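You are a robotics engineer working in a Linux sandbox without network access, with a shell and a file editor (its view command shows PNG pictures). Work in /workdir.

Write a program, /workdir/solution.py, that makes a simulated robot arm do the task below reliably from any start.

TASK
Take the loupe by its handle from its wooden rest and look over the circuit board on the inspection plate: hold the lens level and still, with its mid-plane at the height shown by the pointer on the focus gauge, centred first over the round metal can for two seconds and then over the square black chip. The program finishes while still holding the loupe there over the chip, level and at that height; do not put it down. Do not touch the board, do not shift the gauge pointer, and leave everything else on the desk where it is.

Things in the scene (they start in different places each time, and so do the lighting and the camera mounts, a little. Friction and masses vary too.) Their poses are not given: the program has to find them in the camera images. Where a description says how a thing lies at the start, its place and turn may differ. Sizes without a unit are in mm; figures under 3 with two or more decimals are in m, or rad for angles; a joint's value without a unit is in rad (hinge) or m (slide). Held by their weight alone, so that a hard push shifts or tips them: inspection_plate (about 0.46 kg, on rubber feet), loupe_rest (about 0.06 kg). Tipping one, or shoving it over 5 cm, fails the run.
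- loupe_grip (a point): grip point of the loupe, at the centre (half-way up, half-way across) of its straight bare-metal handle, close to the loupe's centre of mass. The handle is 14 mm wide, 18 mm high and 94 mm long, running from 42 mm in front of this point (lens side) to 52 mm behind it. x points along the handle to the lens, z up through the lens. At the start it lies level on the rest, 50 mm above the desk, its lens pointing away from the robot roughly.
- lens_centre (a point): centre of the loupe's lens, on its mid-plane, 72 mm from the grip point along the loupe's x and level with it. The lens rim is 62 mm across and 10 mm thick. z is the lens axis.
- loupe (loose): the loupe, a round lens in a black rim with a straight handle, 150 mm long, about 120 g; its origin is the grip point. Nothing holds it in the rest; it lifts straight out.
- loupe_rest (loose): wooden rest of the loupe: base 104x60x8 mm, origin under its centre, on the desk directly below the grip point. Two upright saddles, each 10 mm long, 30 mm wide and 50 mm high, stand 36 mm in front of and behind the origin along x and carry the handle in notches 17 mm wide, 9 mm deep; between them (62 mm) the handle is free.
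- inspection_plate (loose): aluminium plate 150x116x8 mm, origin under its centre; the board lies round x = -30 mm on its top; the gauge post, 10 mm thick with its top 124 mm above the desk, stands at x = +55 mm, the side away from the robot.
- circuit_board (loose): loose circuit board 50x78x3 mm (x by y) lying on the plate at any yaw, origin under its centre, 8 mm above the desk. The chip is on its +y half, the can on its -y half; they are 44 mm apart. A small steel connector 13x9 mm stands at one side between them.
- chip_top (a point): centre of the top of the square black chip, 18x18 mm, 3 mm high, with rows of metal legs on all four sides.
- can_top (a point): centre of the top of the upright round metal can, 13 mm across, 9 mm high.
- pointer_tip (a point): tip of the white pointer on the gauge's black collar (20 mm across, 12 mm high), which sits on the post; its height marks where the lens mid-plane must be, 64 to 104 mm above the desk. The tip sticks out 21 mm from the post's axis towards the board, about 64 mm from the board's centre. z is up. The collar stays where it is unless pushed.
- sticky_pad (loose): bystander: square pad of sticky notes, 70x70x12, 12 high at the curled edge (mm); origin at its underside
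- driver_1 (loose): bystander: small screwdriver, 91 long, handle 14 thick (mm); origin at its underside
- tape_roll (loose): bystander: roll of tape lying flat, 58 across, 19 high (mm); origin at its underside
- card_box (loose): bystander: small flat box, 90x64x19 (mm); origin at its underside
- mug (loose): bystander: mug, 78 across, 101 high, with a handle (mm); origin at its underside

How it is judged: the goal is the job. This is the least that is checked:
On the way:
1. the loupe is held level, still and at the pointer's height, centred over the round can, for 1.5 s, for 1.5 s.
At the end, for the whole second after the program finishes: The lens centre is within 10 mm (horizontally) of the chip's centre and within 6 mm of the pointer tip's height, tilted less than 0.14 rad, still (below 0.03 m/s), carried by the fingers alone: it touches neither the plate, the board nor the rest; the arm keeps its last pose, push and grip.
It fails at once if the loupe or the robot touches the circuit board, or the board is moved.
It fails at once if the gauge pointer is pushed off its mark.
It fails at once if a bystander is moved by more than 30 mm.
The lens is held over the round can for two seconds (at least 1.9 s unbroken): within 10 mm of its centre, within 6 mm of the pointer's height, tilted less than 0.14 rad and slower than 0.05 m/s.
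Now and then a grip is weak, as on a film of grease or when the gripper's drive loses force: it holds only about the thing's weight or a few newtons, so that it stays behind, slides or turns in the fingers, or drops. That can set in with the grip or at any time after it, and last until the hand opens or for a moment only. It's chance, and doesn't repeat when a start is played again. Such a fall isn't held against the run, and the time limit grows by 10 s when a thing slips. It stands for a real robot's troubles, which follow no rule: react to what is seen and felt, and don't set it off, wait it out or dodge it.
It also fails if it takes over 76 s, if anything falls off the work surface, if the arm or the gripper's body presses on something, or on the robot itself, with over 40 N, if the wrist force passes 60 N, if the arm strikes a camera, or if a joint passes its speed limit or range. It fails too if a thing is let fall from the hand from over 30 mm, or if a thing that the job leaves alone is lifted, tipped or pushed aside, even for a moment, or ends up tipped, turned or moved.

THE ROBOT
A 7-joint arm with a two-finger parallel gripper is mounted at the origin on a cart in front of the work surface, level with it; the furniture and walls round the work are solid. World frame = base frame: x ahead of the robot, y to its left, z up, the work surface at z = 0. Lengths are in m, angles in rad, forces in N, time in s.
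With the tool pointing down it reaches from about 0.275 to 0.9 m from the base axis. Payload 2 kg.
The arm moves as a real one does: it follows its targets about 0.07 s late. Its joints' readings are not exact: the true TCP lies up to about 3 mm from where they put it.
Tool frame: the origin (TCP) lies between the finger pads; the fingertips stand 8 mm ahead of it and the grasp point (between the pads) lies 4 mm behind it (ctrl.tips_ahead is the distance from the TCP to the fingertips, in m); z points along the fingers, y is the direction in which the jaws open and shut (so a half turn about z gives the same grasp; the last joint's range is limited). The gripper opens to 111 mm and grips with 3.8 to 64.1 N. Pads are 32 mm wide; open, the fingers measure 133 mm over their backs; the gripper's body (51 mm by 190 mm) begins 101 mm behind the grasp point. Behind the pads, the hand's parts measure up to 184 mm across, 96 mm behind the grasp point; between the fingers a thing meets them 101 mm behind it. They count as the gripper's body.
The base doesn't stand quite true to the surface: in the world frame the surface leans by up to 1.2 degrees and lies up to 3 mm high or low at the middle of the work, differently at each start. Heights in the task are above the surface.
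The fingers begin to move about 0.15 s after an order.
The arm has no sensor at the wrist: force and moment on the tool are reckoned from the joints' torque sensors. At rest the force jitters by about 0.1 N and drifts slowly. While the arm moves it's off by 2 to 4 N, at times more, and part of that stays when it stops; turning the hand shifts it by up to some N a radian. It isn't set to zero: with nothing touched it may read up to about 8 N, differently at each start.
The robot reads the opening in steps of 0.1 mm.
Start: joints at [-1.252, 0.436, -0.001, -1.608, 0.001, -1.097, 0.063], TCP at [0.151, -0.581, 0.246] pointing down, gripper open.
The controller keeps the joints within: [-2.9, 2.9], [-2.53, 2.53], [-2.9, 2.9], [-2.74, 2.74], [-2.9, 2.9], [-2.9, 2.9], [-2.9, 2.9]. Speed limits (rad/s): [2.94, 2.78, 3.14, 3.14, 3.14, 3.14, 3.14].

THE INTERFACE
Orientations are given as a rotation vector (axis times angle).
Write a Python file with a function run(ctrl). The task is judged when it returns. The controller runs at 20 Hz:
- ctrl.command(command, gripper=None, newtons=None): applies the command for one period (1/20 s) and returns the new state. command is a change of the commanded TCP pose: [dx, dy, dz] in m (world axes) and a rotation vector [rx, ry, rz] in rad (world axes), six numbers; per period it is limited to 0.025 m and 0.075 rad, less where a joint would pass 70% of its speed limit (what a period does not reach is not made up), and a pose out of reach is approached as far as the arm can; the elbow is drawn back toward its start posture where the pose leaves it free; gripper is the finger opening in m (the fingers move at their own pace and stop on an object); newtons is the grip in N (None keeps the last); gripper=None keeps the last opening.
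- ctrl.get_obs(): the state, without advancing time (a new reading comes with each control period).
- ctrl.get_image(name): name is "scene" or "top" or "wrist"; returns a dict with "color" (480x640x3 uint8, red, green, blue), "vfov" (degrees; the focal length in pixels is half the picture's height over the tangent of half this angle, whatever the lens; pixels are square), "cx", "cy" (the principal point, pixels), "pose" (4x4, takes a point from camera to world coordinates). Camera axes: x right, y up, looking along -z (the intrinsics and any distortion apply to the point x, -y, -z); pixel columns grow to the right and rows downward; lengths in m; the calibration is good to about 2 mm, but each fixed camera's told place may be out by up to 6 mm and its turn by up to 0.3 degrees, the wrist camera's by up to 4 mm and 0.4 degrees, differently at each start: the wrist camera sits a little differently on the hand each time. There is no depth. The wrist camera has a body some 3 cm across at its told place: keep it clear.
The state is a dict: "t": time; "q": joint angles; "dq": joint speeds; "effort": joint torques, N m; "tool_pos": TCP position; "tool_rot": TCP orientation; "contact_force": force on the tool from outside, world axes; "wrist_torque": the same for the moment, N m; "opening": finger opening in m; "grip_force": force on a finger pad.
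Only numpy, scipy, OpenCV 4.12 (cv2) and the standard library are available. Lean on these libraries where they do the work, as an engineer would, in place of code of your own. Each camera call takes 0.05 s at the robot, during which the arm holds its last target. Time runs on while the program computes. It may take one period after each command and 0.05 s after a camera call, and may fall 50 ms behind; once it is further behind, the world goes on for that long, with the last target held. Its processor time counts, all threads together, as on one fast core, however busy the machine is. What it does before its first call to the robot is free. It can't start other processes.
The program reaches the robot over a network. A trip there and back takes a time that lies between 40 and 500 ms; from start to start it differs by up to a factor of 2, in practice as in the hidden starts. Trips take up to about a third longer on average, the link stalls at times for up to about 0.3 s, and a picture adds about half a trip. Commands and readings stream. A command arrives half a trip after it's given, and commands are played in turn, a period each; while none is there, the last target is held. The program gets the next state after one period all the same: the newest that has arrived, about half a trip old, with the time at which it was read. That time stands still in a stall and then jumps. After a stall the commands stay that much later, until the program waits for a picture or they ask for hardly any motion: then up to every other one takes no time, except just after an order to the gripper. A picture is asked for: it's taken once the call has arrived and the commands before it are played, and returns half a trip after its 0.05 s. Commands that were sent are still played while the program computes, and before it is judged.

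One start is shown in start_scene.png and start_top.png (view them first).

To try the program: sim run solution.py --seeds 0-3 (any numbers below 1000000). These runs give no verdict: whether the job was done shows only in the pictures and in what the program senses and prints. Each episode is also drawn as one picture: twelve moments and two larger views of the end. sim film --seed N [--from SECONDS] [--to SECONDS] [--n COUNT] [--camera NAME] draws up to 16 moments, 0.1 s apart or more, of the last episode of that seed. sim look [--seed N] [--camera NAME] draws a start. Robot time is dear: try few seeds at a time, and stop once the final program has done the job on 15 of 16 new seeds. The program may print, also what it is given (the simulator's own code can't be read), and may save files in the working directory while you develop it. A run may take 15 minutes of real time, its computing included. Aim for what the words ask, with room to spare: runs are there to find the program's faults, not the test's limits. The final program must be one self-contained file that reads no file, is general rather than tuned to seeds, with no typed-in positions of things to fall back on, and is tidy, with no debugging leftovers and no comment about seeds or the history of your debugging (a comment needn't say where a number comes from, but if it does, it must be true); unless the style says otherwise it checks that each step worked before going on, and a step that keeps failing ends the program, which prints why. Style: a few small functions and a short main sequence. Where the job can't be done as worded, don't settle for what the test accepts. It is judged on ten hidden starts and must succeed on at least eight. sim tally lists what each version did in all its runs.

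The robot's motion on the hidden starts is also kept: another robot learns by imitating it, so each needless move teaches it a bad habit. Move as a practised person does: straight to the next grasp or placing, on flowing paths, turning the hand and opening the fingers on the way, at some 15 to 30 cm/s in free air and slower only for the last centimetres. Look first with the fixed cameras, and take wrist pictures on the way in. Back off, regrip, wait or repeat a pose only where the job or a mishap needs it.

View /workdir/start_scene.png

View /workdir/start_top.png

```bash
cd /workdir; ls -la; sim --help; sim run --help; sim look --help; sim film --help; nproc; python3 -c "import cv2,scipy,numpy;print(cv2.__version__,scipy.__version__,numpy.__version__)"
```

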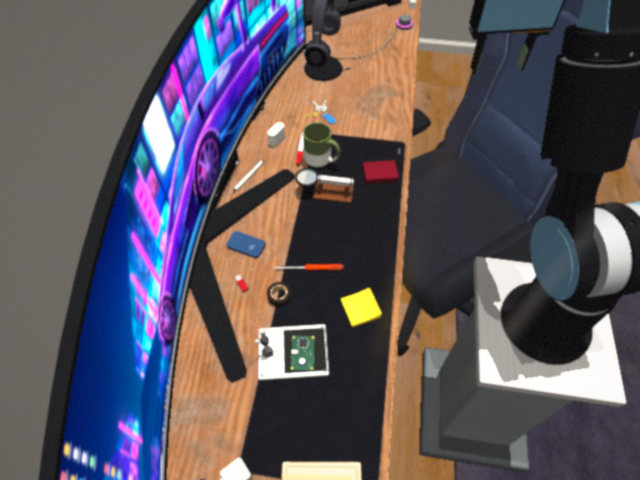

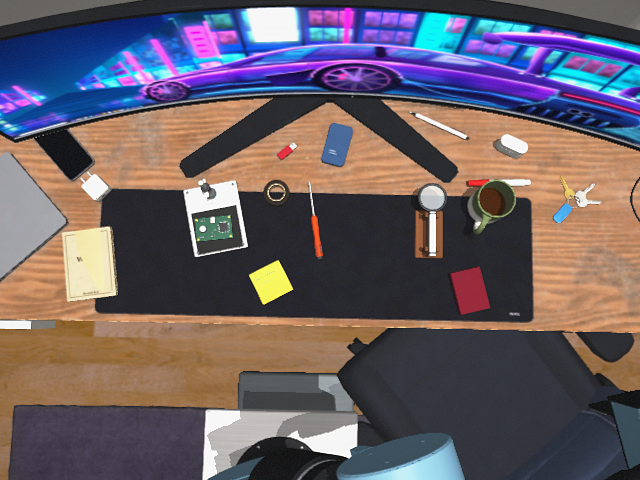

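```text
total 928
drwxr-xr-x  3 agent agent   4096 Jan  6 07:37 .
drwxr-xr-x 23 root  root    4096 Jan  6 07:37 ..
drwxr-xr-x  2 agent agent   4096 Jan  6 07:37 pics
-rw-r--r--  1 agent agent 463825 Jan  1  1970 start_scene.png
-rw-r--r--  1 agent agent 470767 Jan  1  1970 start_top.png
usage: sim [-h] {run,look,film,tally} ...

positional arguments:
  {run,look,film,tally}

options:
  -h, --help            show this help message and exit
usage: sim run [-h] [--seeds SEEDS] [--film] program

positional arguments:
  program

options:
  -h, --help     show this help message and exit
  --seeds SEEDS
  --film
usage: sim look [-h] [--seed SEED] [--camera CAMERA]

options:
  -h, --help       show this help message and exit
  --seed SEED
  --camera CAMERA
usage: sim film [-h] [--seed SEED] [--from START] [--to STOP] [--n N]
                [--camera CAMERA]

options:
  -h, --help       show this help message and exit
  --seed SEED
  --from START
  --to STOP
  --n N
  --camera CAMERA
4
4.12.0 1.16.1 2.3.5
```

```bash
cd /workdir; for s in 1 2 3 4 5 6; do sim look --seed $s --camera top;  done; sim look --seed 1 --camera wrist; sim look --seed 1; ls pics
```

```text
picture: /workdir/pics/look_1.png
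picture: /workdir/pics/look_2.png
picture: /workdir/pics/look_3.png
picture: /workdir/pics/look_4.png
picture: /workdir/pics/look_5.png
picture: /workdir/pics/look_6.png
picture: /workdir/pics/look_7.png
picture: /workdir/pics/look_8.png
look_1.png
look_2.png
look_3.png
look_4.png
look_5.png
look_6.png
look_7.png
look_8.png
```

```bash
cd /workdir; python3 -c "
import cv2,numpy as np
I=[cv2.imread(f'pics/look_{i}.png') for i in range(1,9)]
print([i.shape for i in I])
cv2.imwrite('m.png',np.vstack([np.hstack(I[0:3]),np.hstack(I[3:6])]))
"
```

View /workdir/m.png

View /workdir/pics/look_7.png

View /workdir/pics/look_8.png

```text
[(480, 640, 3), (480, 640, 3), (480, 640, 3), (480, 640, 3), (480, 640, 3), (480, 640, 3), (480, 640, 3), (480, 640, 3)]
```

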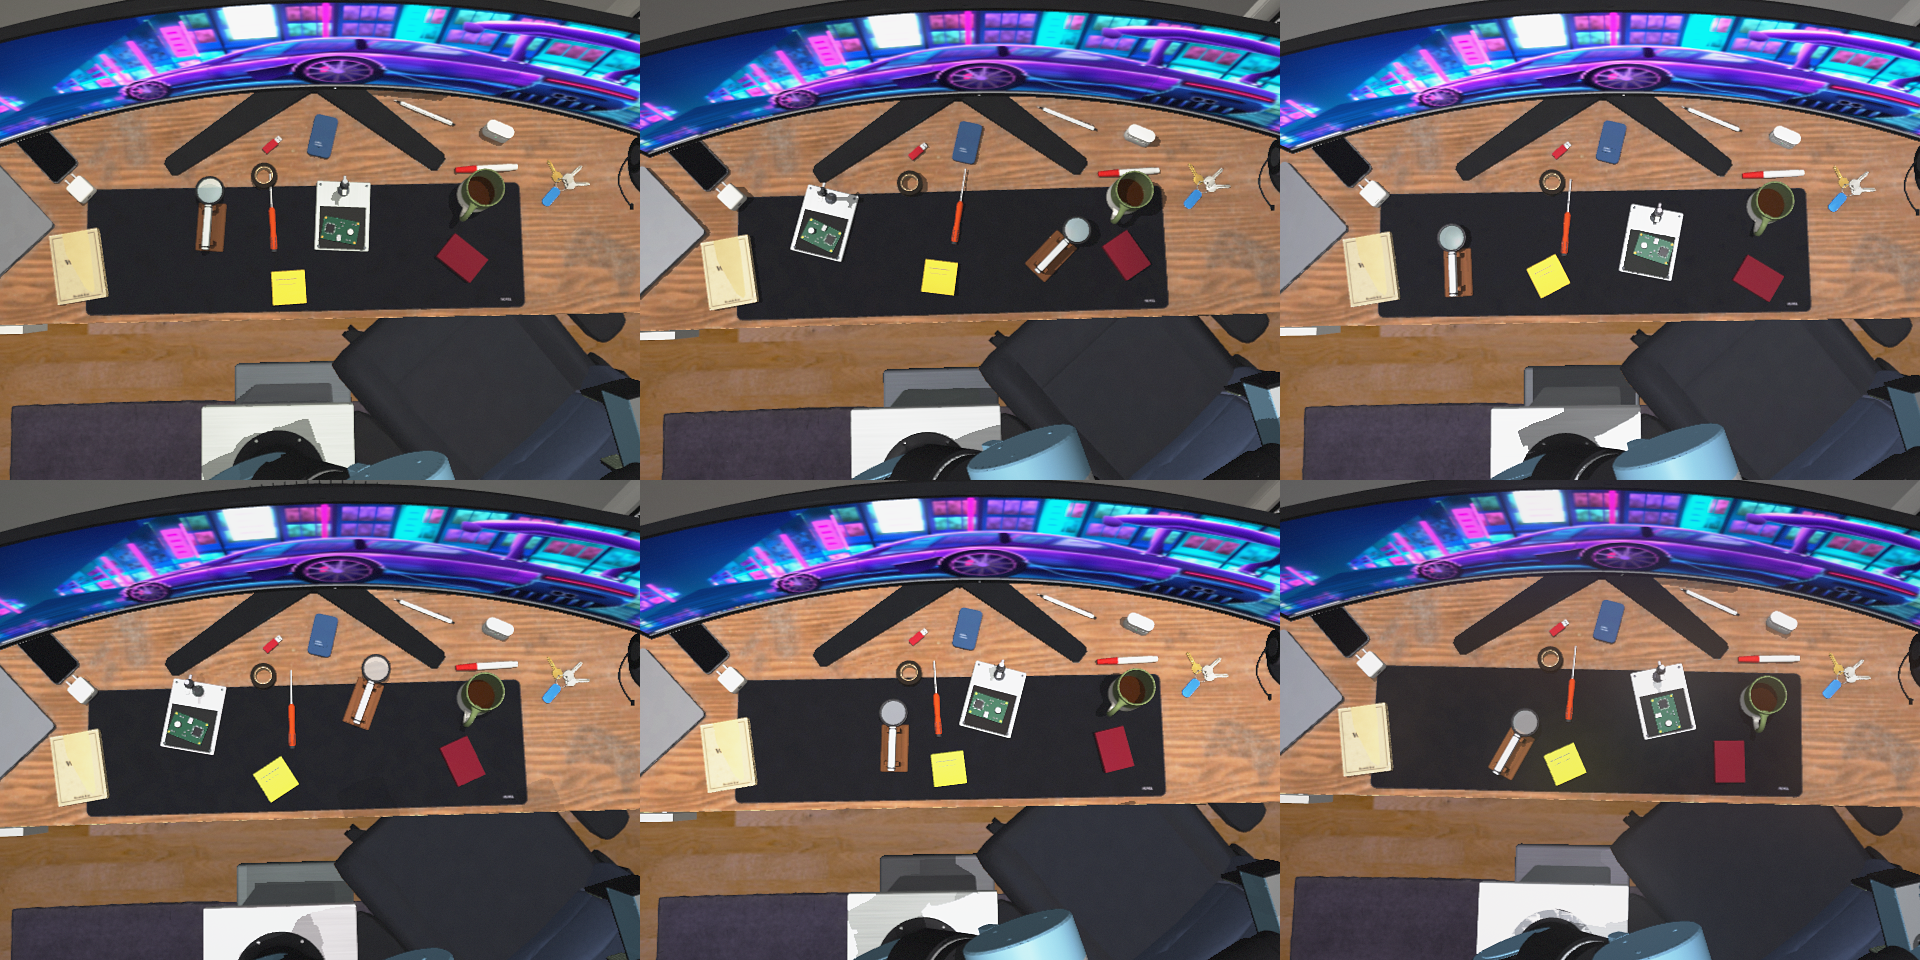

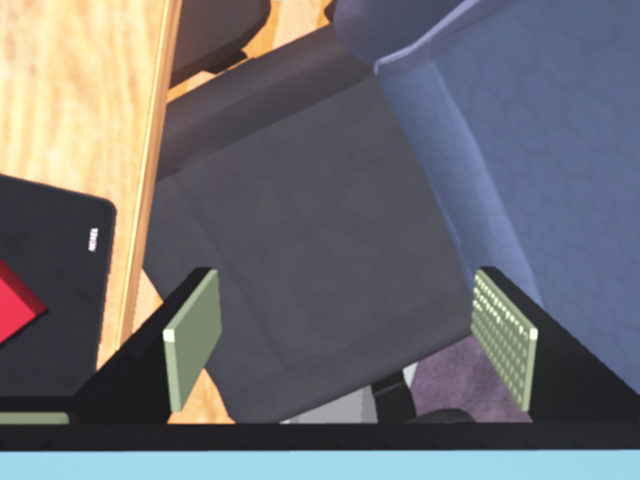

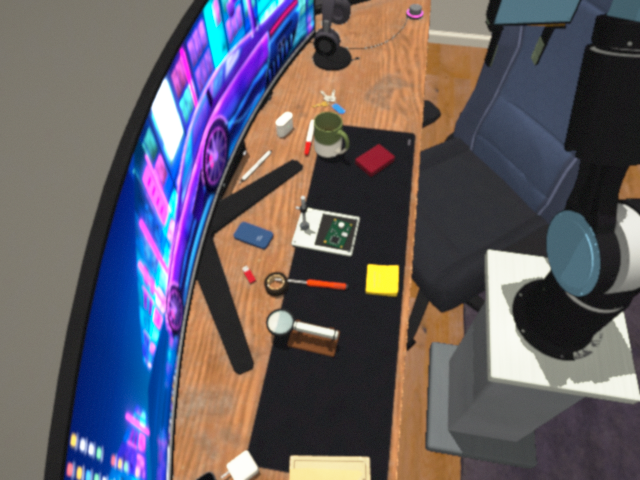

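```bash
cd /workdir; mkdir -p d; cat > probe.py <<'E'
import numpy as np, pickle, time, os
from scipy.spatial.transform import Rotation as R
def run(ctrl):
    np.set_printoptions(precision=4,suppress=True)
    o=ctrl.get_obs(); print(o, ctrl.tips_ahead, [a for a in dir(ctrl) if a[0]!='_'])
    D={'obs':o}
    for n in ['top','scene','wrist']:
        im=ctrl.get_image(n); D[n]=im
        print(n,{k:v for k,v in im.items() if k!='color'}, ctrl.get_obs()['t'])
    T=np.eye(4);T[:3,:3]=R.from_rotvec(o['tool_rot']).as_matrix();T[:3,3]=o['tool_pos']
    print(T);print(np.linalg.inv(T)@D['wrist']['pose'])
    k=len(os.listdir('/workdir/d'))
    pickle.dump(D,open(f'/workdir/d/s{k}.pkl','wb'))
E
sim run probe.py --seeds 1-2; ls d
```

```text
seed 1: ran (2.49 s)
  peaks (forces smoothed over 0.04 s; joint_speed as a share of its limit): {'wrist_N': 0.02, 'joint_speed': 0.0}
  printed:
    {'t': 0.0, 'q': array([-1.2516,  0.437 , -0.0011, -1.6082,  0.0007, -1.0971,  0.063 ]), 'dq': array([-0.0008, -0.    ,  0.0012,  0.0003,  0.0006,  0.0017,  0.0007]), 'effort': array([  1.0831, -40.2113,  -1.7645,  14.5882,  -0.5117,  -0.4646,
             0.0277]), 'tool_pos': array([ 0.1513, -0.5806,  0.2461]), 'tool_rot': array([-2.4853,  1.9208,  0.0008]), 'contact_force': array([ 0.099 , -3.7093, -1.2836]), 'wrist_torque': array([ 0.0154, -0.0151,  0.0261]), 'grip_force': 0.0, 'opening': 0.11114199999999999} 0.008 ['MotionError', 'command', 'get_image', 'get_obs', 'tips_ahead']
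    top {'vfov': 40.77961576178308, 'cx': 329.2167524511437, 'cy': 230.32110115338622, 'pose': array([[-0.0191,  0.9967, -0.0792,  0.4028],
           [-0.9998, -0.0186,  0.0077, -0.0983],
           [ 0.0062,  0.0793,  0.9968,  1.388 ],
           [ 0.    ,  0.    ,  0.    ,  1.    ]])} 0.2667
    scene {'vfov': 52.23909273319545, 'cx': 322.497941119195, 'cy': 230.52988179621985, 'pose': array([[-0.9863,  0.1438, -0.081 ,  0.461 ],
           [-0.1644, -0.8145,  0.5564,  0.5383],
           [ 0.0141,  0.5621,  0.8269,  1.0107],
           [ 0.    ,  0.    ,  0.    ,  1.    ]])} 0.65
    wrist {'vfov': 53.58733972246732, 'cx': 334.0744548826113, 'cy': 233.70108904982686, 'pose': array([[-0.9677,  0.2438,  0.0634,  0.1788],
           [-0.2519, -0.9362, -0.245 , -0.6552],
           [-0.0004, -0.2531,  0.9674,  0.436 ],
           [ 0.    ,  0.    ,  0.    ,  1.    ]])} 1.075
    [[ 0.2521 -0.9677 -0.0001  0.1513]
     [-0.9677 -0.2521  0.0007 -0.5806]
     [-0.0007 -0.0001 -1.      0.2461]
     [ 0.      0.      0.      1.    ]]
    [[-0.0002  0.9676  0.2524  0.079 ]
     [ 1.      0.0001  0.0003 -0.0078]
     [ 0.0003  0.2524 -0.9676 -0.19  ]
     [ 0.      0.      0.      1.    ]]
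seed 2: ran (2.54 s)
  peaks (forces smoothed over 0.04 s; joint_speed as a share of its limit): {'wrist_N': 0.03, 'joint_speed': 0.0}
  printed:
    {'t': 0.0, 'q': array([-1.2516,  0.4363, -0.0011, -1.6082,  0.0007, -1.0971,  0.063 ]), 'dq': array([ 0.0007,  0.0002,  0.0007, -0.0011,  0.0002,  0.0003,  0.0003]), 'effort': array([ -0.2419, -46.8889,  -2.4489,  16.7898,  -1.1635,  -0.0753,
             0.0496]), 'tool_pos': array([ 0.1513, -0.5806,  0.2465]), 'tool_rot': array([-2.4856,  1.921 , -0.0001]), 'contact_force': array([-0.1746, -0.6869, -4.4278]), 'wrist_torque': array([ 0.0763, -0.3381,  0.0479]), 'grip_force': 0.0, 'opening': 0.11114199999999999} 0.008 ['MotionError', 'command', 'get_image', 'get_obs', 'tips_ahead']
    top {'vfov': 40.77961576178308, 'cx': 329.2167524511437, 'cy': 230.32110115338622, 'pose': array([[-0.0292,  0.9923, -0.1202,  0.3611],
           [-0.9994, -0.0314, -0.0165, -0.1269],
           [-0.0202,  0.1196,  0.9926,  1.4135],
           [ 0.    ,  0.    ,  0.    ,  1.    ]])} 0.2917
    scene {'vfov': 52.23909273319545, 'cx': 322.497941119195, 'cy': 230.52988179621985, 'pose': array([[-0.9882,  0.1253, -0.0876,  0.4198],
           [-0.1529, -0.8229,  0.5473,  0.5044],
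           [-0.0035,  0.5542,  0.8324,  1.0238],
           [ 0.    ,  0.    ,  0.    ,  1.    ]])} 0.7083
    wrist {'vfov': 53.58733972246732, 'cx': 334.0744548826113, 'cy': 233.70108904982686, 'pose': array([[-0.9677,  0.2439,  0.0632,  0.1788],
           [-0.252 , -0.9364, -0.2444, -0.6551],
           [-0.0005, -0.2525,  0.9676,  0.4365],
           [ 0.    ,  0.    ,  0.    ,  1.    ]])} 1.1333
    [[ 0.2521 -0.9677  0.0001  0.1513]
     [-0.9677 -0.2521  0.0001 -0.5806]
     [-0.0001 -0.0002 -1.      0.2465]
     [ 0.      0.      0.      1.    ]]
    [[-0.0002  0.9676  0.2524  0.079 ]
     [ 1.      0.0001  0.0003 -0.0078]
     [ 0.0003  0.2524 -0.9676 -0.19  ]
     [ 0.      0.      0.      1.    ]]
2 run
s0.pkl
s1.pkl
```

```bash
cd /workdir; for s in $(seq 7 24); do sim look --seed $s --camera top >/dev/null;  done; ls pics; cat > v.py <<'E'
import cv2,numpy as np,pickle
I=[cv2.imread(f'pics/look_{i}.png')[130:330,100:560] for i in list(range(9,27))]
cv2.imwrite('m.png',cv2.resize(np.vstack([np.hstack(I[k:k+3]) for k in range(0,18,3)]),None,fx=1.4,fy=1.4,interpolation=cv2.INTER_CUBIC))
J=[cv2.resize(pickle.load(open(f'd/s{k}.pkl','rb'))['top']['color'][150:300,130:500,::-1],None,fx=4,fy=4,interpolation=cv2.INTER_CUBIC) for k in (0,1)]
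cv2.imwrite('n.png',np.vstack(J))
E
python3 v.py
```

View /workdir/m.png

View /workdir/n.png

```text
look_1.png
look_10.png
look_11.png
look_12.png
look_13.png
look_14.png
look_15.png
look_16.png
look_17.png
look_18.png
look_19.png
look_2.png
look_20.png
look_21.png
look_22.png
look_23.png
look_24.png
look_25.png
look_26.png
look_3.png
look_4.png
look_5.png
look_6.png
look_7.png
look_8.png
look_9.png
```

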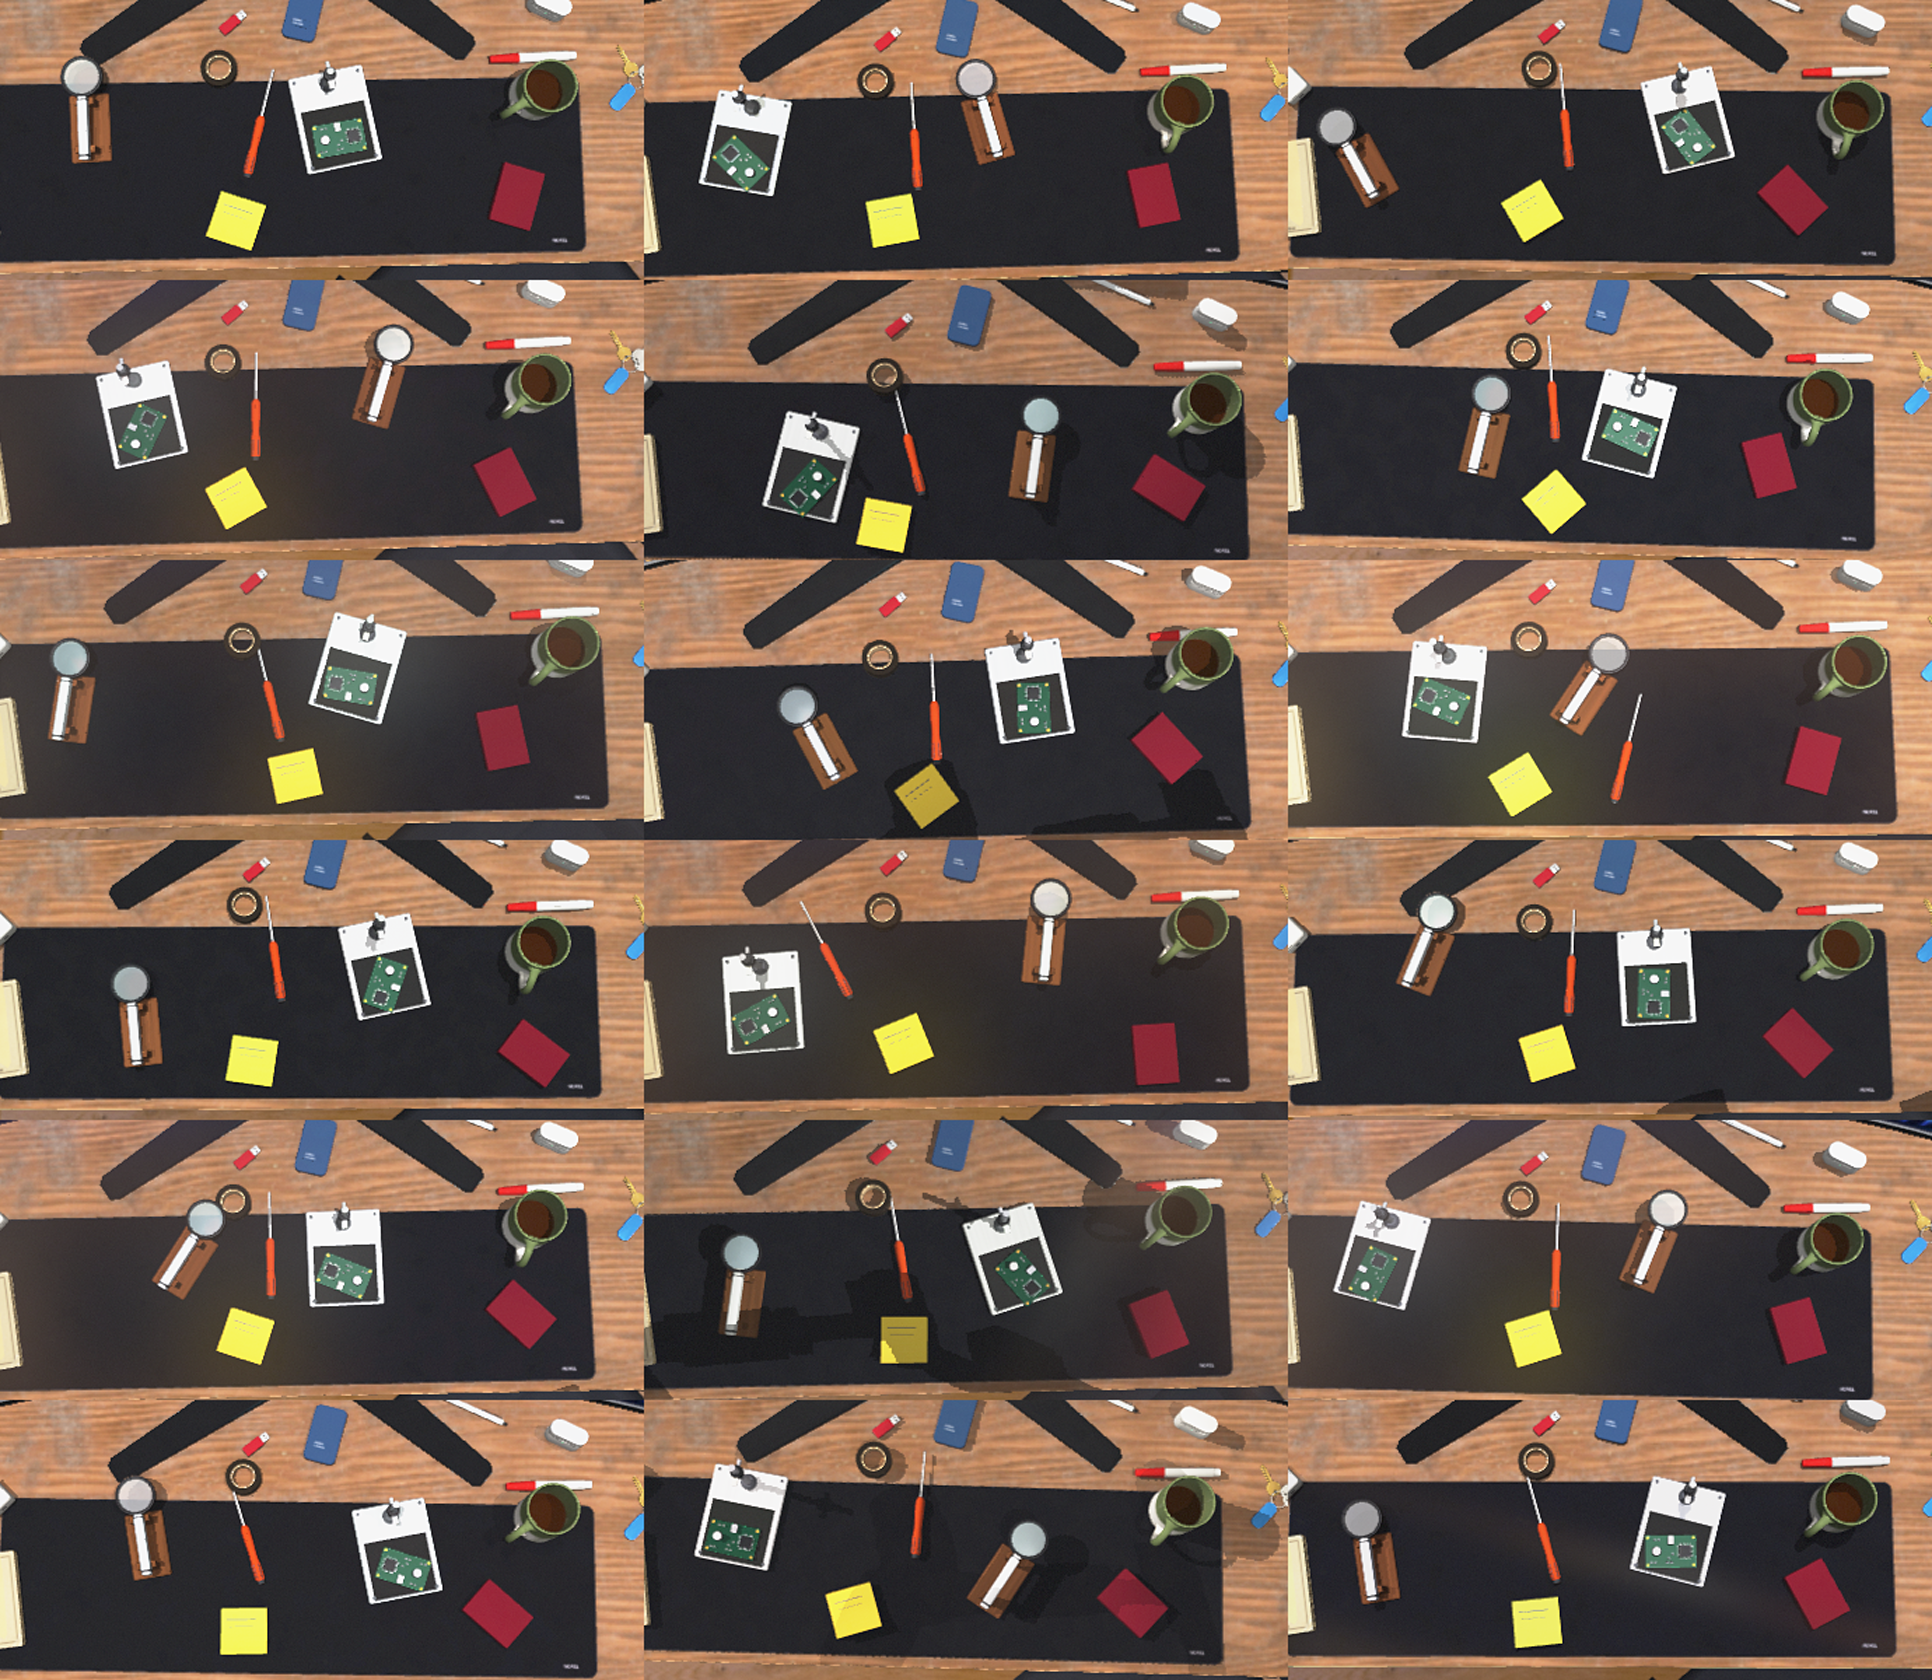

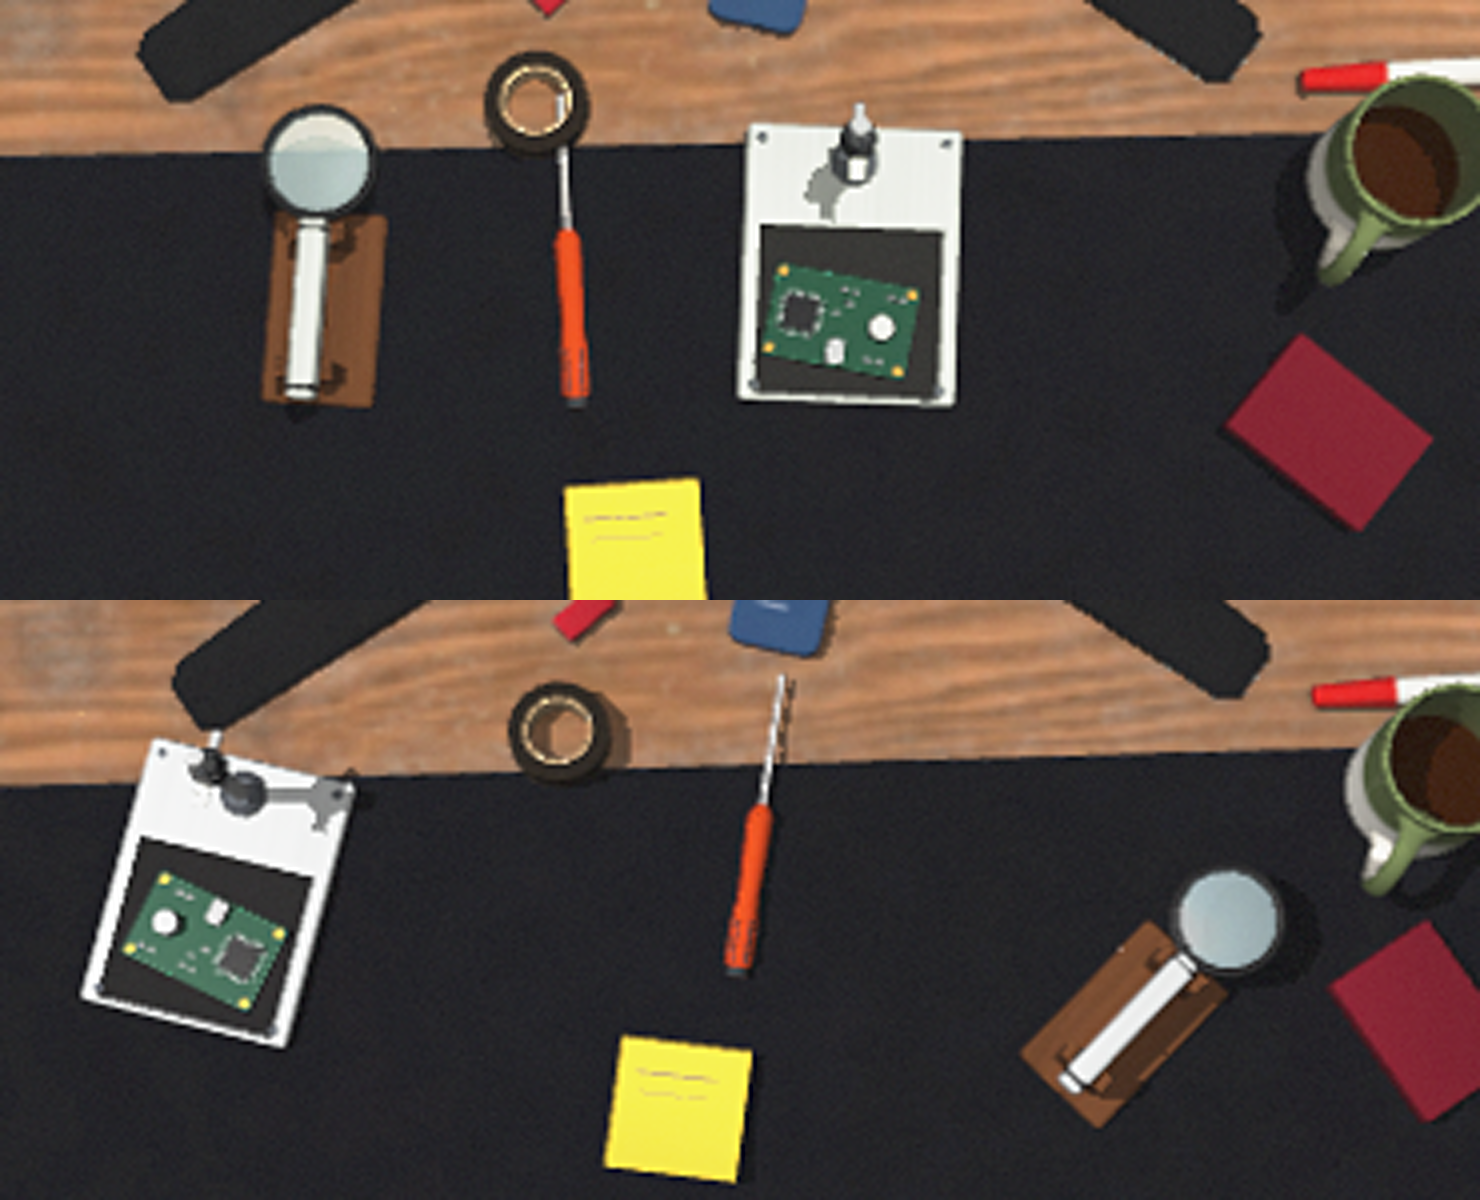

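```bash
cd /workdir; cat > base.py <<'E'
import cv2, numpy as np
from scipy.spatial.transform import Rotation as Rot

def project(im,P):
    c=(np.asarray(P,float)-im['pose'][:3,3])@im['pose'][:3,:3]
    f=240/np.tan(np.radians(im['vfov'])/2)
    return np.stack([im['cx']-f*c[...,0]/c[...,2], im['cy']+f*c[...,1]/c[...,2]],-1)
def plan(im,z,lo,hi,step):
    x,y=np.meshgrid(np.arange(lo[0],hi[0],step),np.arange(lo[1],hi[1],step),indexing='ij')
    uv=project(im,np.stack([x,y,np.full_like(x,z)],-1)).astype('f')
    return cv2.remap(im['color'],uv,None,cv2.INTER_LINEAR)
def loupe_pat(x,y):
    r=np.hypot(x-.072,y); h=(x>-.052)&(x<.040)
    return np.where(r<.026,.6,0)+(h&(abs(y)<.007)), (r<.032)|(h&(abs(y)<.016))
def plate_pat(x,y):
    pad=(abs(x+.025)<.045)&(abs(y)<.05)
    return ((abs(x)<.075)&(abs(y)<.058)&~pad)*1., (abs(x)<.083)&(abs(y)<.066)&(np.hypot(x+.03,y)>.03)
def match(im,pat,z,yaws,lo=(.25,-.5),hi=(.75,.5),step=.003):
    g=plan(im,z,lo,hi,step).min(2).astype('f'); n=int(.108/step)
    X,Y=np.mgrid[-n:n+1,-n:n+1]*step; best=(-1,)
    for a in yaws:
        t,m=pat(X*np.cos(a)+Y*np.sin(a),Y*np.cos(a)-X*np.sin(a))
        s=np.nan_to_num(cv2.matchTemplate(g,t.astype('f'),cv2.TM_CCOEFF_NORMED,mask=m.astype('f')),posinf=0)
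        _,v,_,(j,i)=cv2.minMaxLoc(s)
        if v>best[0]: best=(v,np.array([lo[0]+(i+n)*step,lo[1]+(j+n)*step,z]),a)
    return best
def down(yaw): return Rot.from_euler('z',yaw)*Rot.from_euler('x',np.pi)
E
cat > t.py <<'E'
from base import *
import pickle,time
im=pickle.load(open('d/s0.pkl','rb'))['top']
for i in [1,2,3,4,5,6]+list(range(9,27)):
    im['color']=cv2.imread(f'pics/look_{i}.png')[...,::-1].copy()
    t=time.process_time()
    a=match(im,loupe_pat,.055,np.radians(np.arange(-60,61,5)));b=match(im,plate_pat,.008,np.radians(np.arange(-30,31,5)))
    print(i,'%.2f'%a[0],a[1].round(3),round(np.degrees(a[2])),'%.2f'%b[0],b[1].round(3),round(np.degrees(b[2])),time.process_time()-t)
E
python3 t.py
```

```text
1 0.89 [0.526 0.145 0.055] -5 0.84 [ 0.544 -0.137  0.008] -5 0.3323459149999999
2 0.91 [ 0.457 -0.281  0.055] -45 0.77 [0.535 0.202 0.008] -15 0.30590871100000006
3 0.88 [0.43  0.217 0.055] 0 0.82 [ 0.487 -0.197  0.008] -10 0.3446631849999999
4 0.88 [ 0.529 -0.182  0.055] -20 0.83 [0.505 0.184 0.008] -10 0.30952294899999977
5 0.82 [0.439 0.052 0.055] -5 0.79 [ 0.538 -0.161  0.008] -15 0.30563826500000024
6 0.92 [0.427 0.103 0.055] -30 0.83 [ 0.532 -0.224  0.008] 10 0.30876842800000004
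9 0.88 [0.541 0.244 0.055] 0 0.86 [ 0.547 -0.131  0.008] 10 0.30163857500000013
10 0.87 [ 0.535 -0.143  0.055] 15 0.81 [0.517 0.229 0.008] -10 0.3069274860000002
11 0.85 [0.475 0.262 0.055] 30 0.78 [ 0.544 -0.23   0.008] 10 0.3065139189999999
12 0.80 [ 0.553 -0.197  0.055] -15 0.83 [0.529 0.166 0.008] 10 0.3098708189999999
13 0.91 [ 0.445 -0.209  0.055] -10 0.86 [0.448 0.127 0.008] -15 0.31325910399999923
14 0.86 [0.484 0.085 0.055] -15 0.80 [ 0.508 -0.14   0.008] -15 0.3044784309999997
15 0.87 [0.511 0.274 0.055] -10 0.83 [ 0.562 -0.164  0.008] -15 0.3044959019999993
16 0.84 [0.445 0.109 0.055] 25 0.83 [ 0.526 -0.206  0.008] 10 0.2994423289999997
17 0.90 [ 0.52  -0.068  0.055] -35 0.84 [0.532 0.142 0.008] -5 0.30250419299999987
18 0.88 [0.442 0.169 0.055] 5 0.81 [ 0.535 -0.206  0.008] 10 0.29531495599999946
19 0.86 [ 0.559 -0.23   0.055] -5 0.83 [0.484 0.202 0.008] 5 0.3143544829999998
20 0.81 [0.553 0.175 0.055] -25 0.82 [ 0.517 -0.182  0.008] 0 0.3192655689999997
21 0.84 [0.517 0.1   0.055] -35 0.83 [ 0.517 -0.146  0.008] 0 0.33155814199999956
22 0.82 [0.457 0.232 0.055] -10 0.82 [ 0.514 -0.182  0.008] 15 0.3382709720000001
23 0.81 [ 0.517 -0.167  0.055] -25 0.79 [0.529 0.238 0.008] -15 0.31209218299999986
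24 0.84 [0.511 0.157 0.055] 10 0.84 [ 0.496 -0.224  0.008] 10 0.3097393359999998
25 0.90 [ 0.451 -0.161  0.055] -35 0.79 [0.556 0.235 0.008] -10 0.3212477859999989
26 0.82 [0.478 0.25  0.055] 5 0.88 [ 0.526 -0.215  0.008] -15 0.3150917609999997
```

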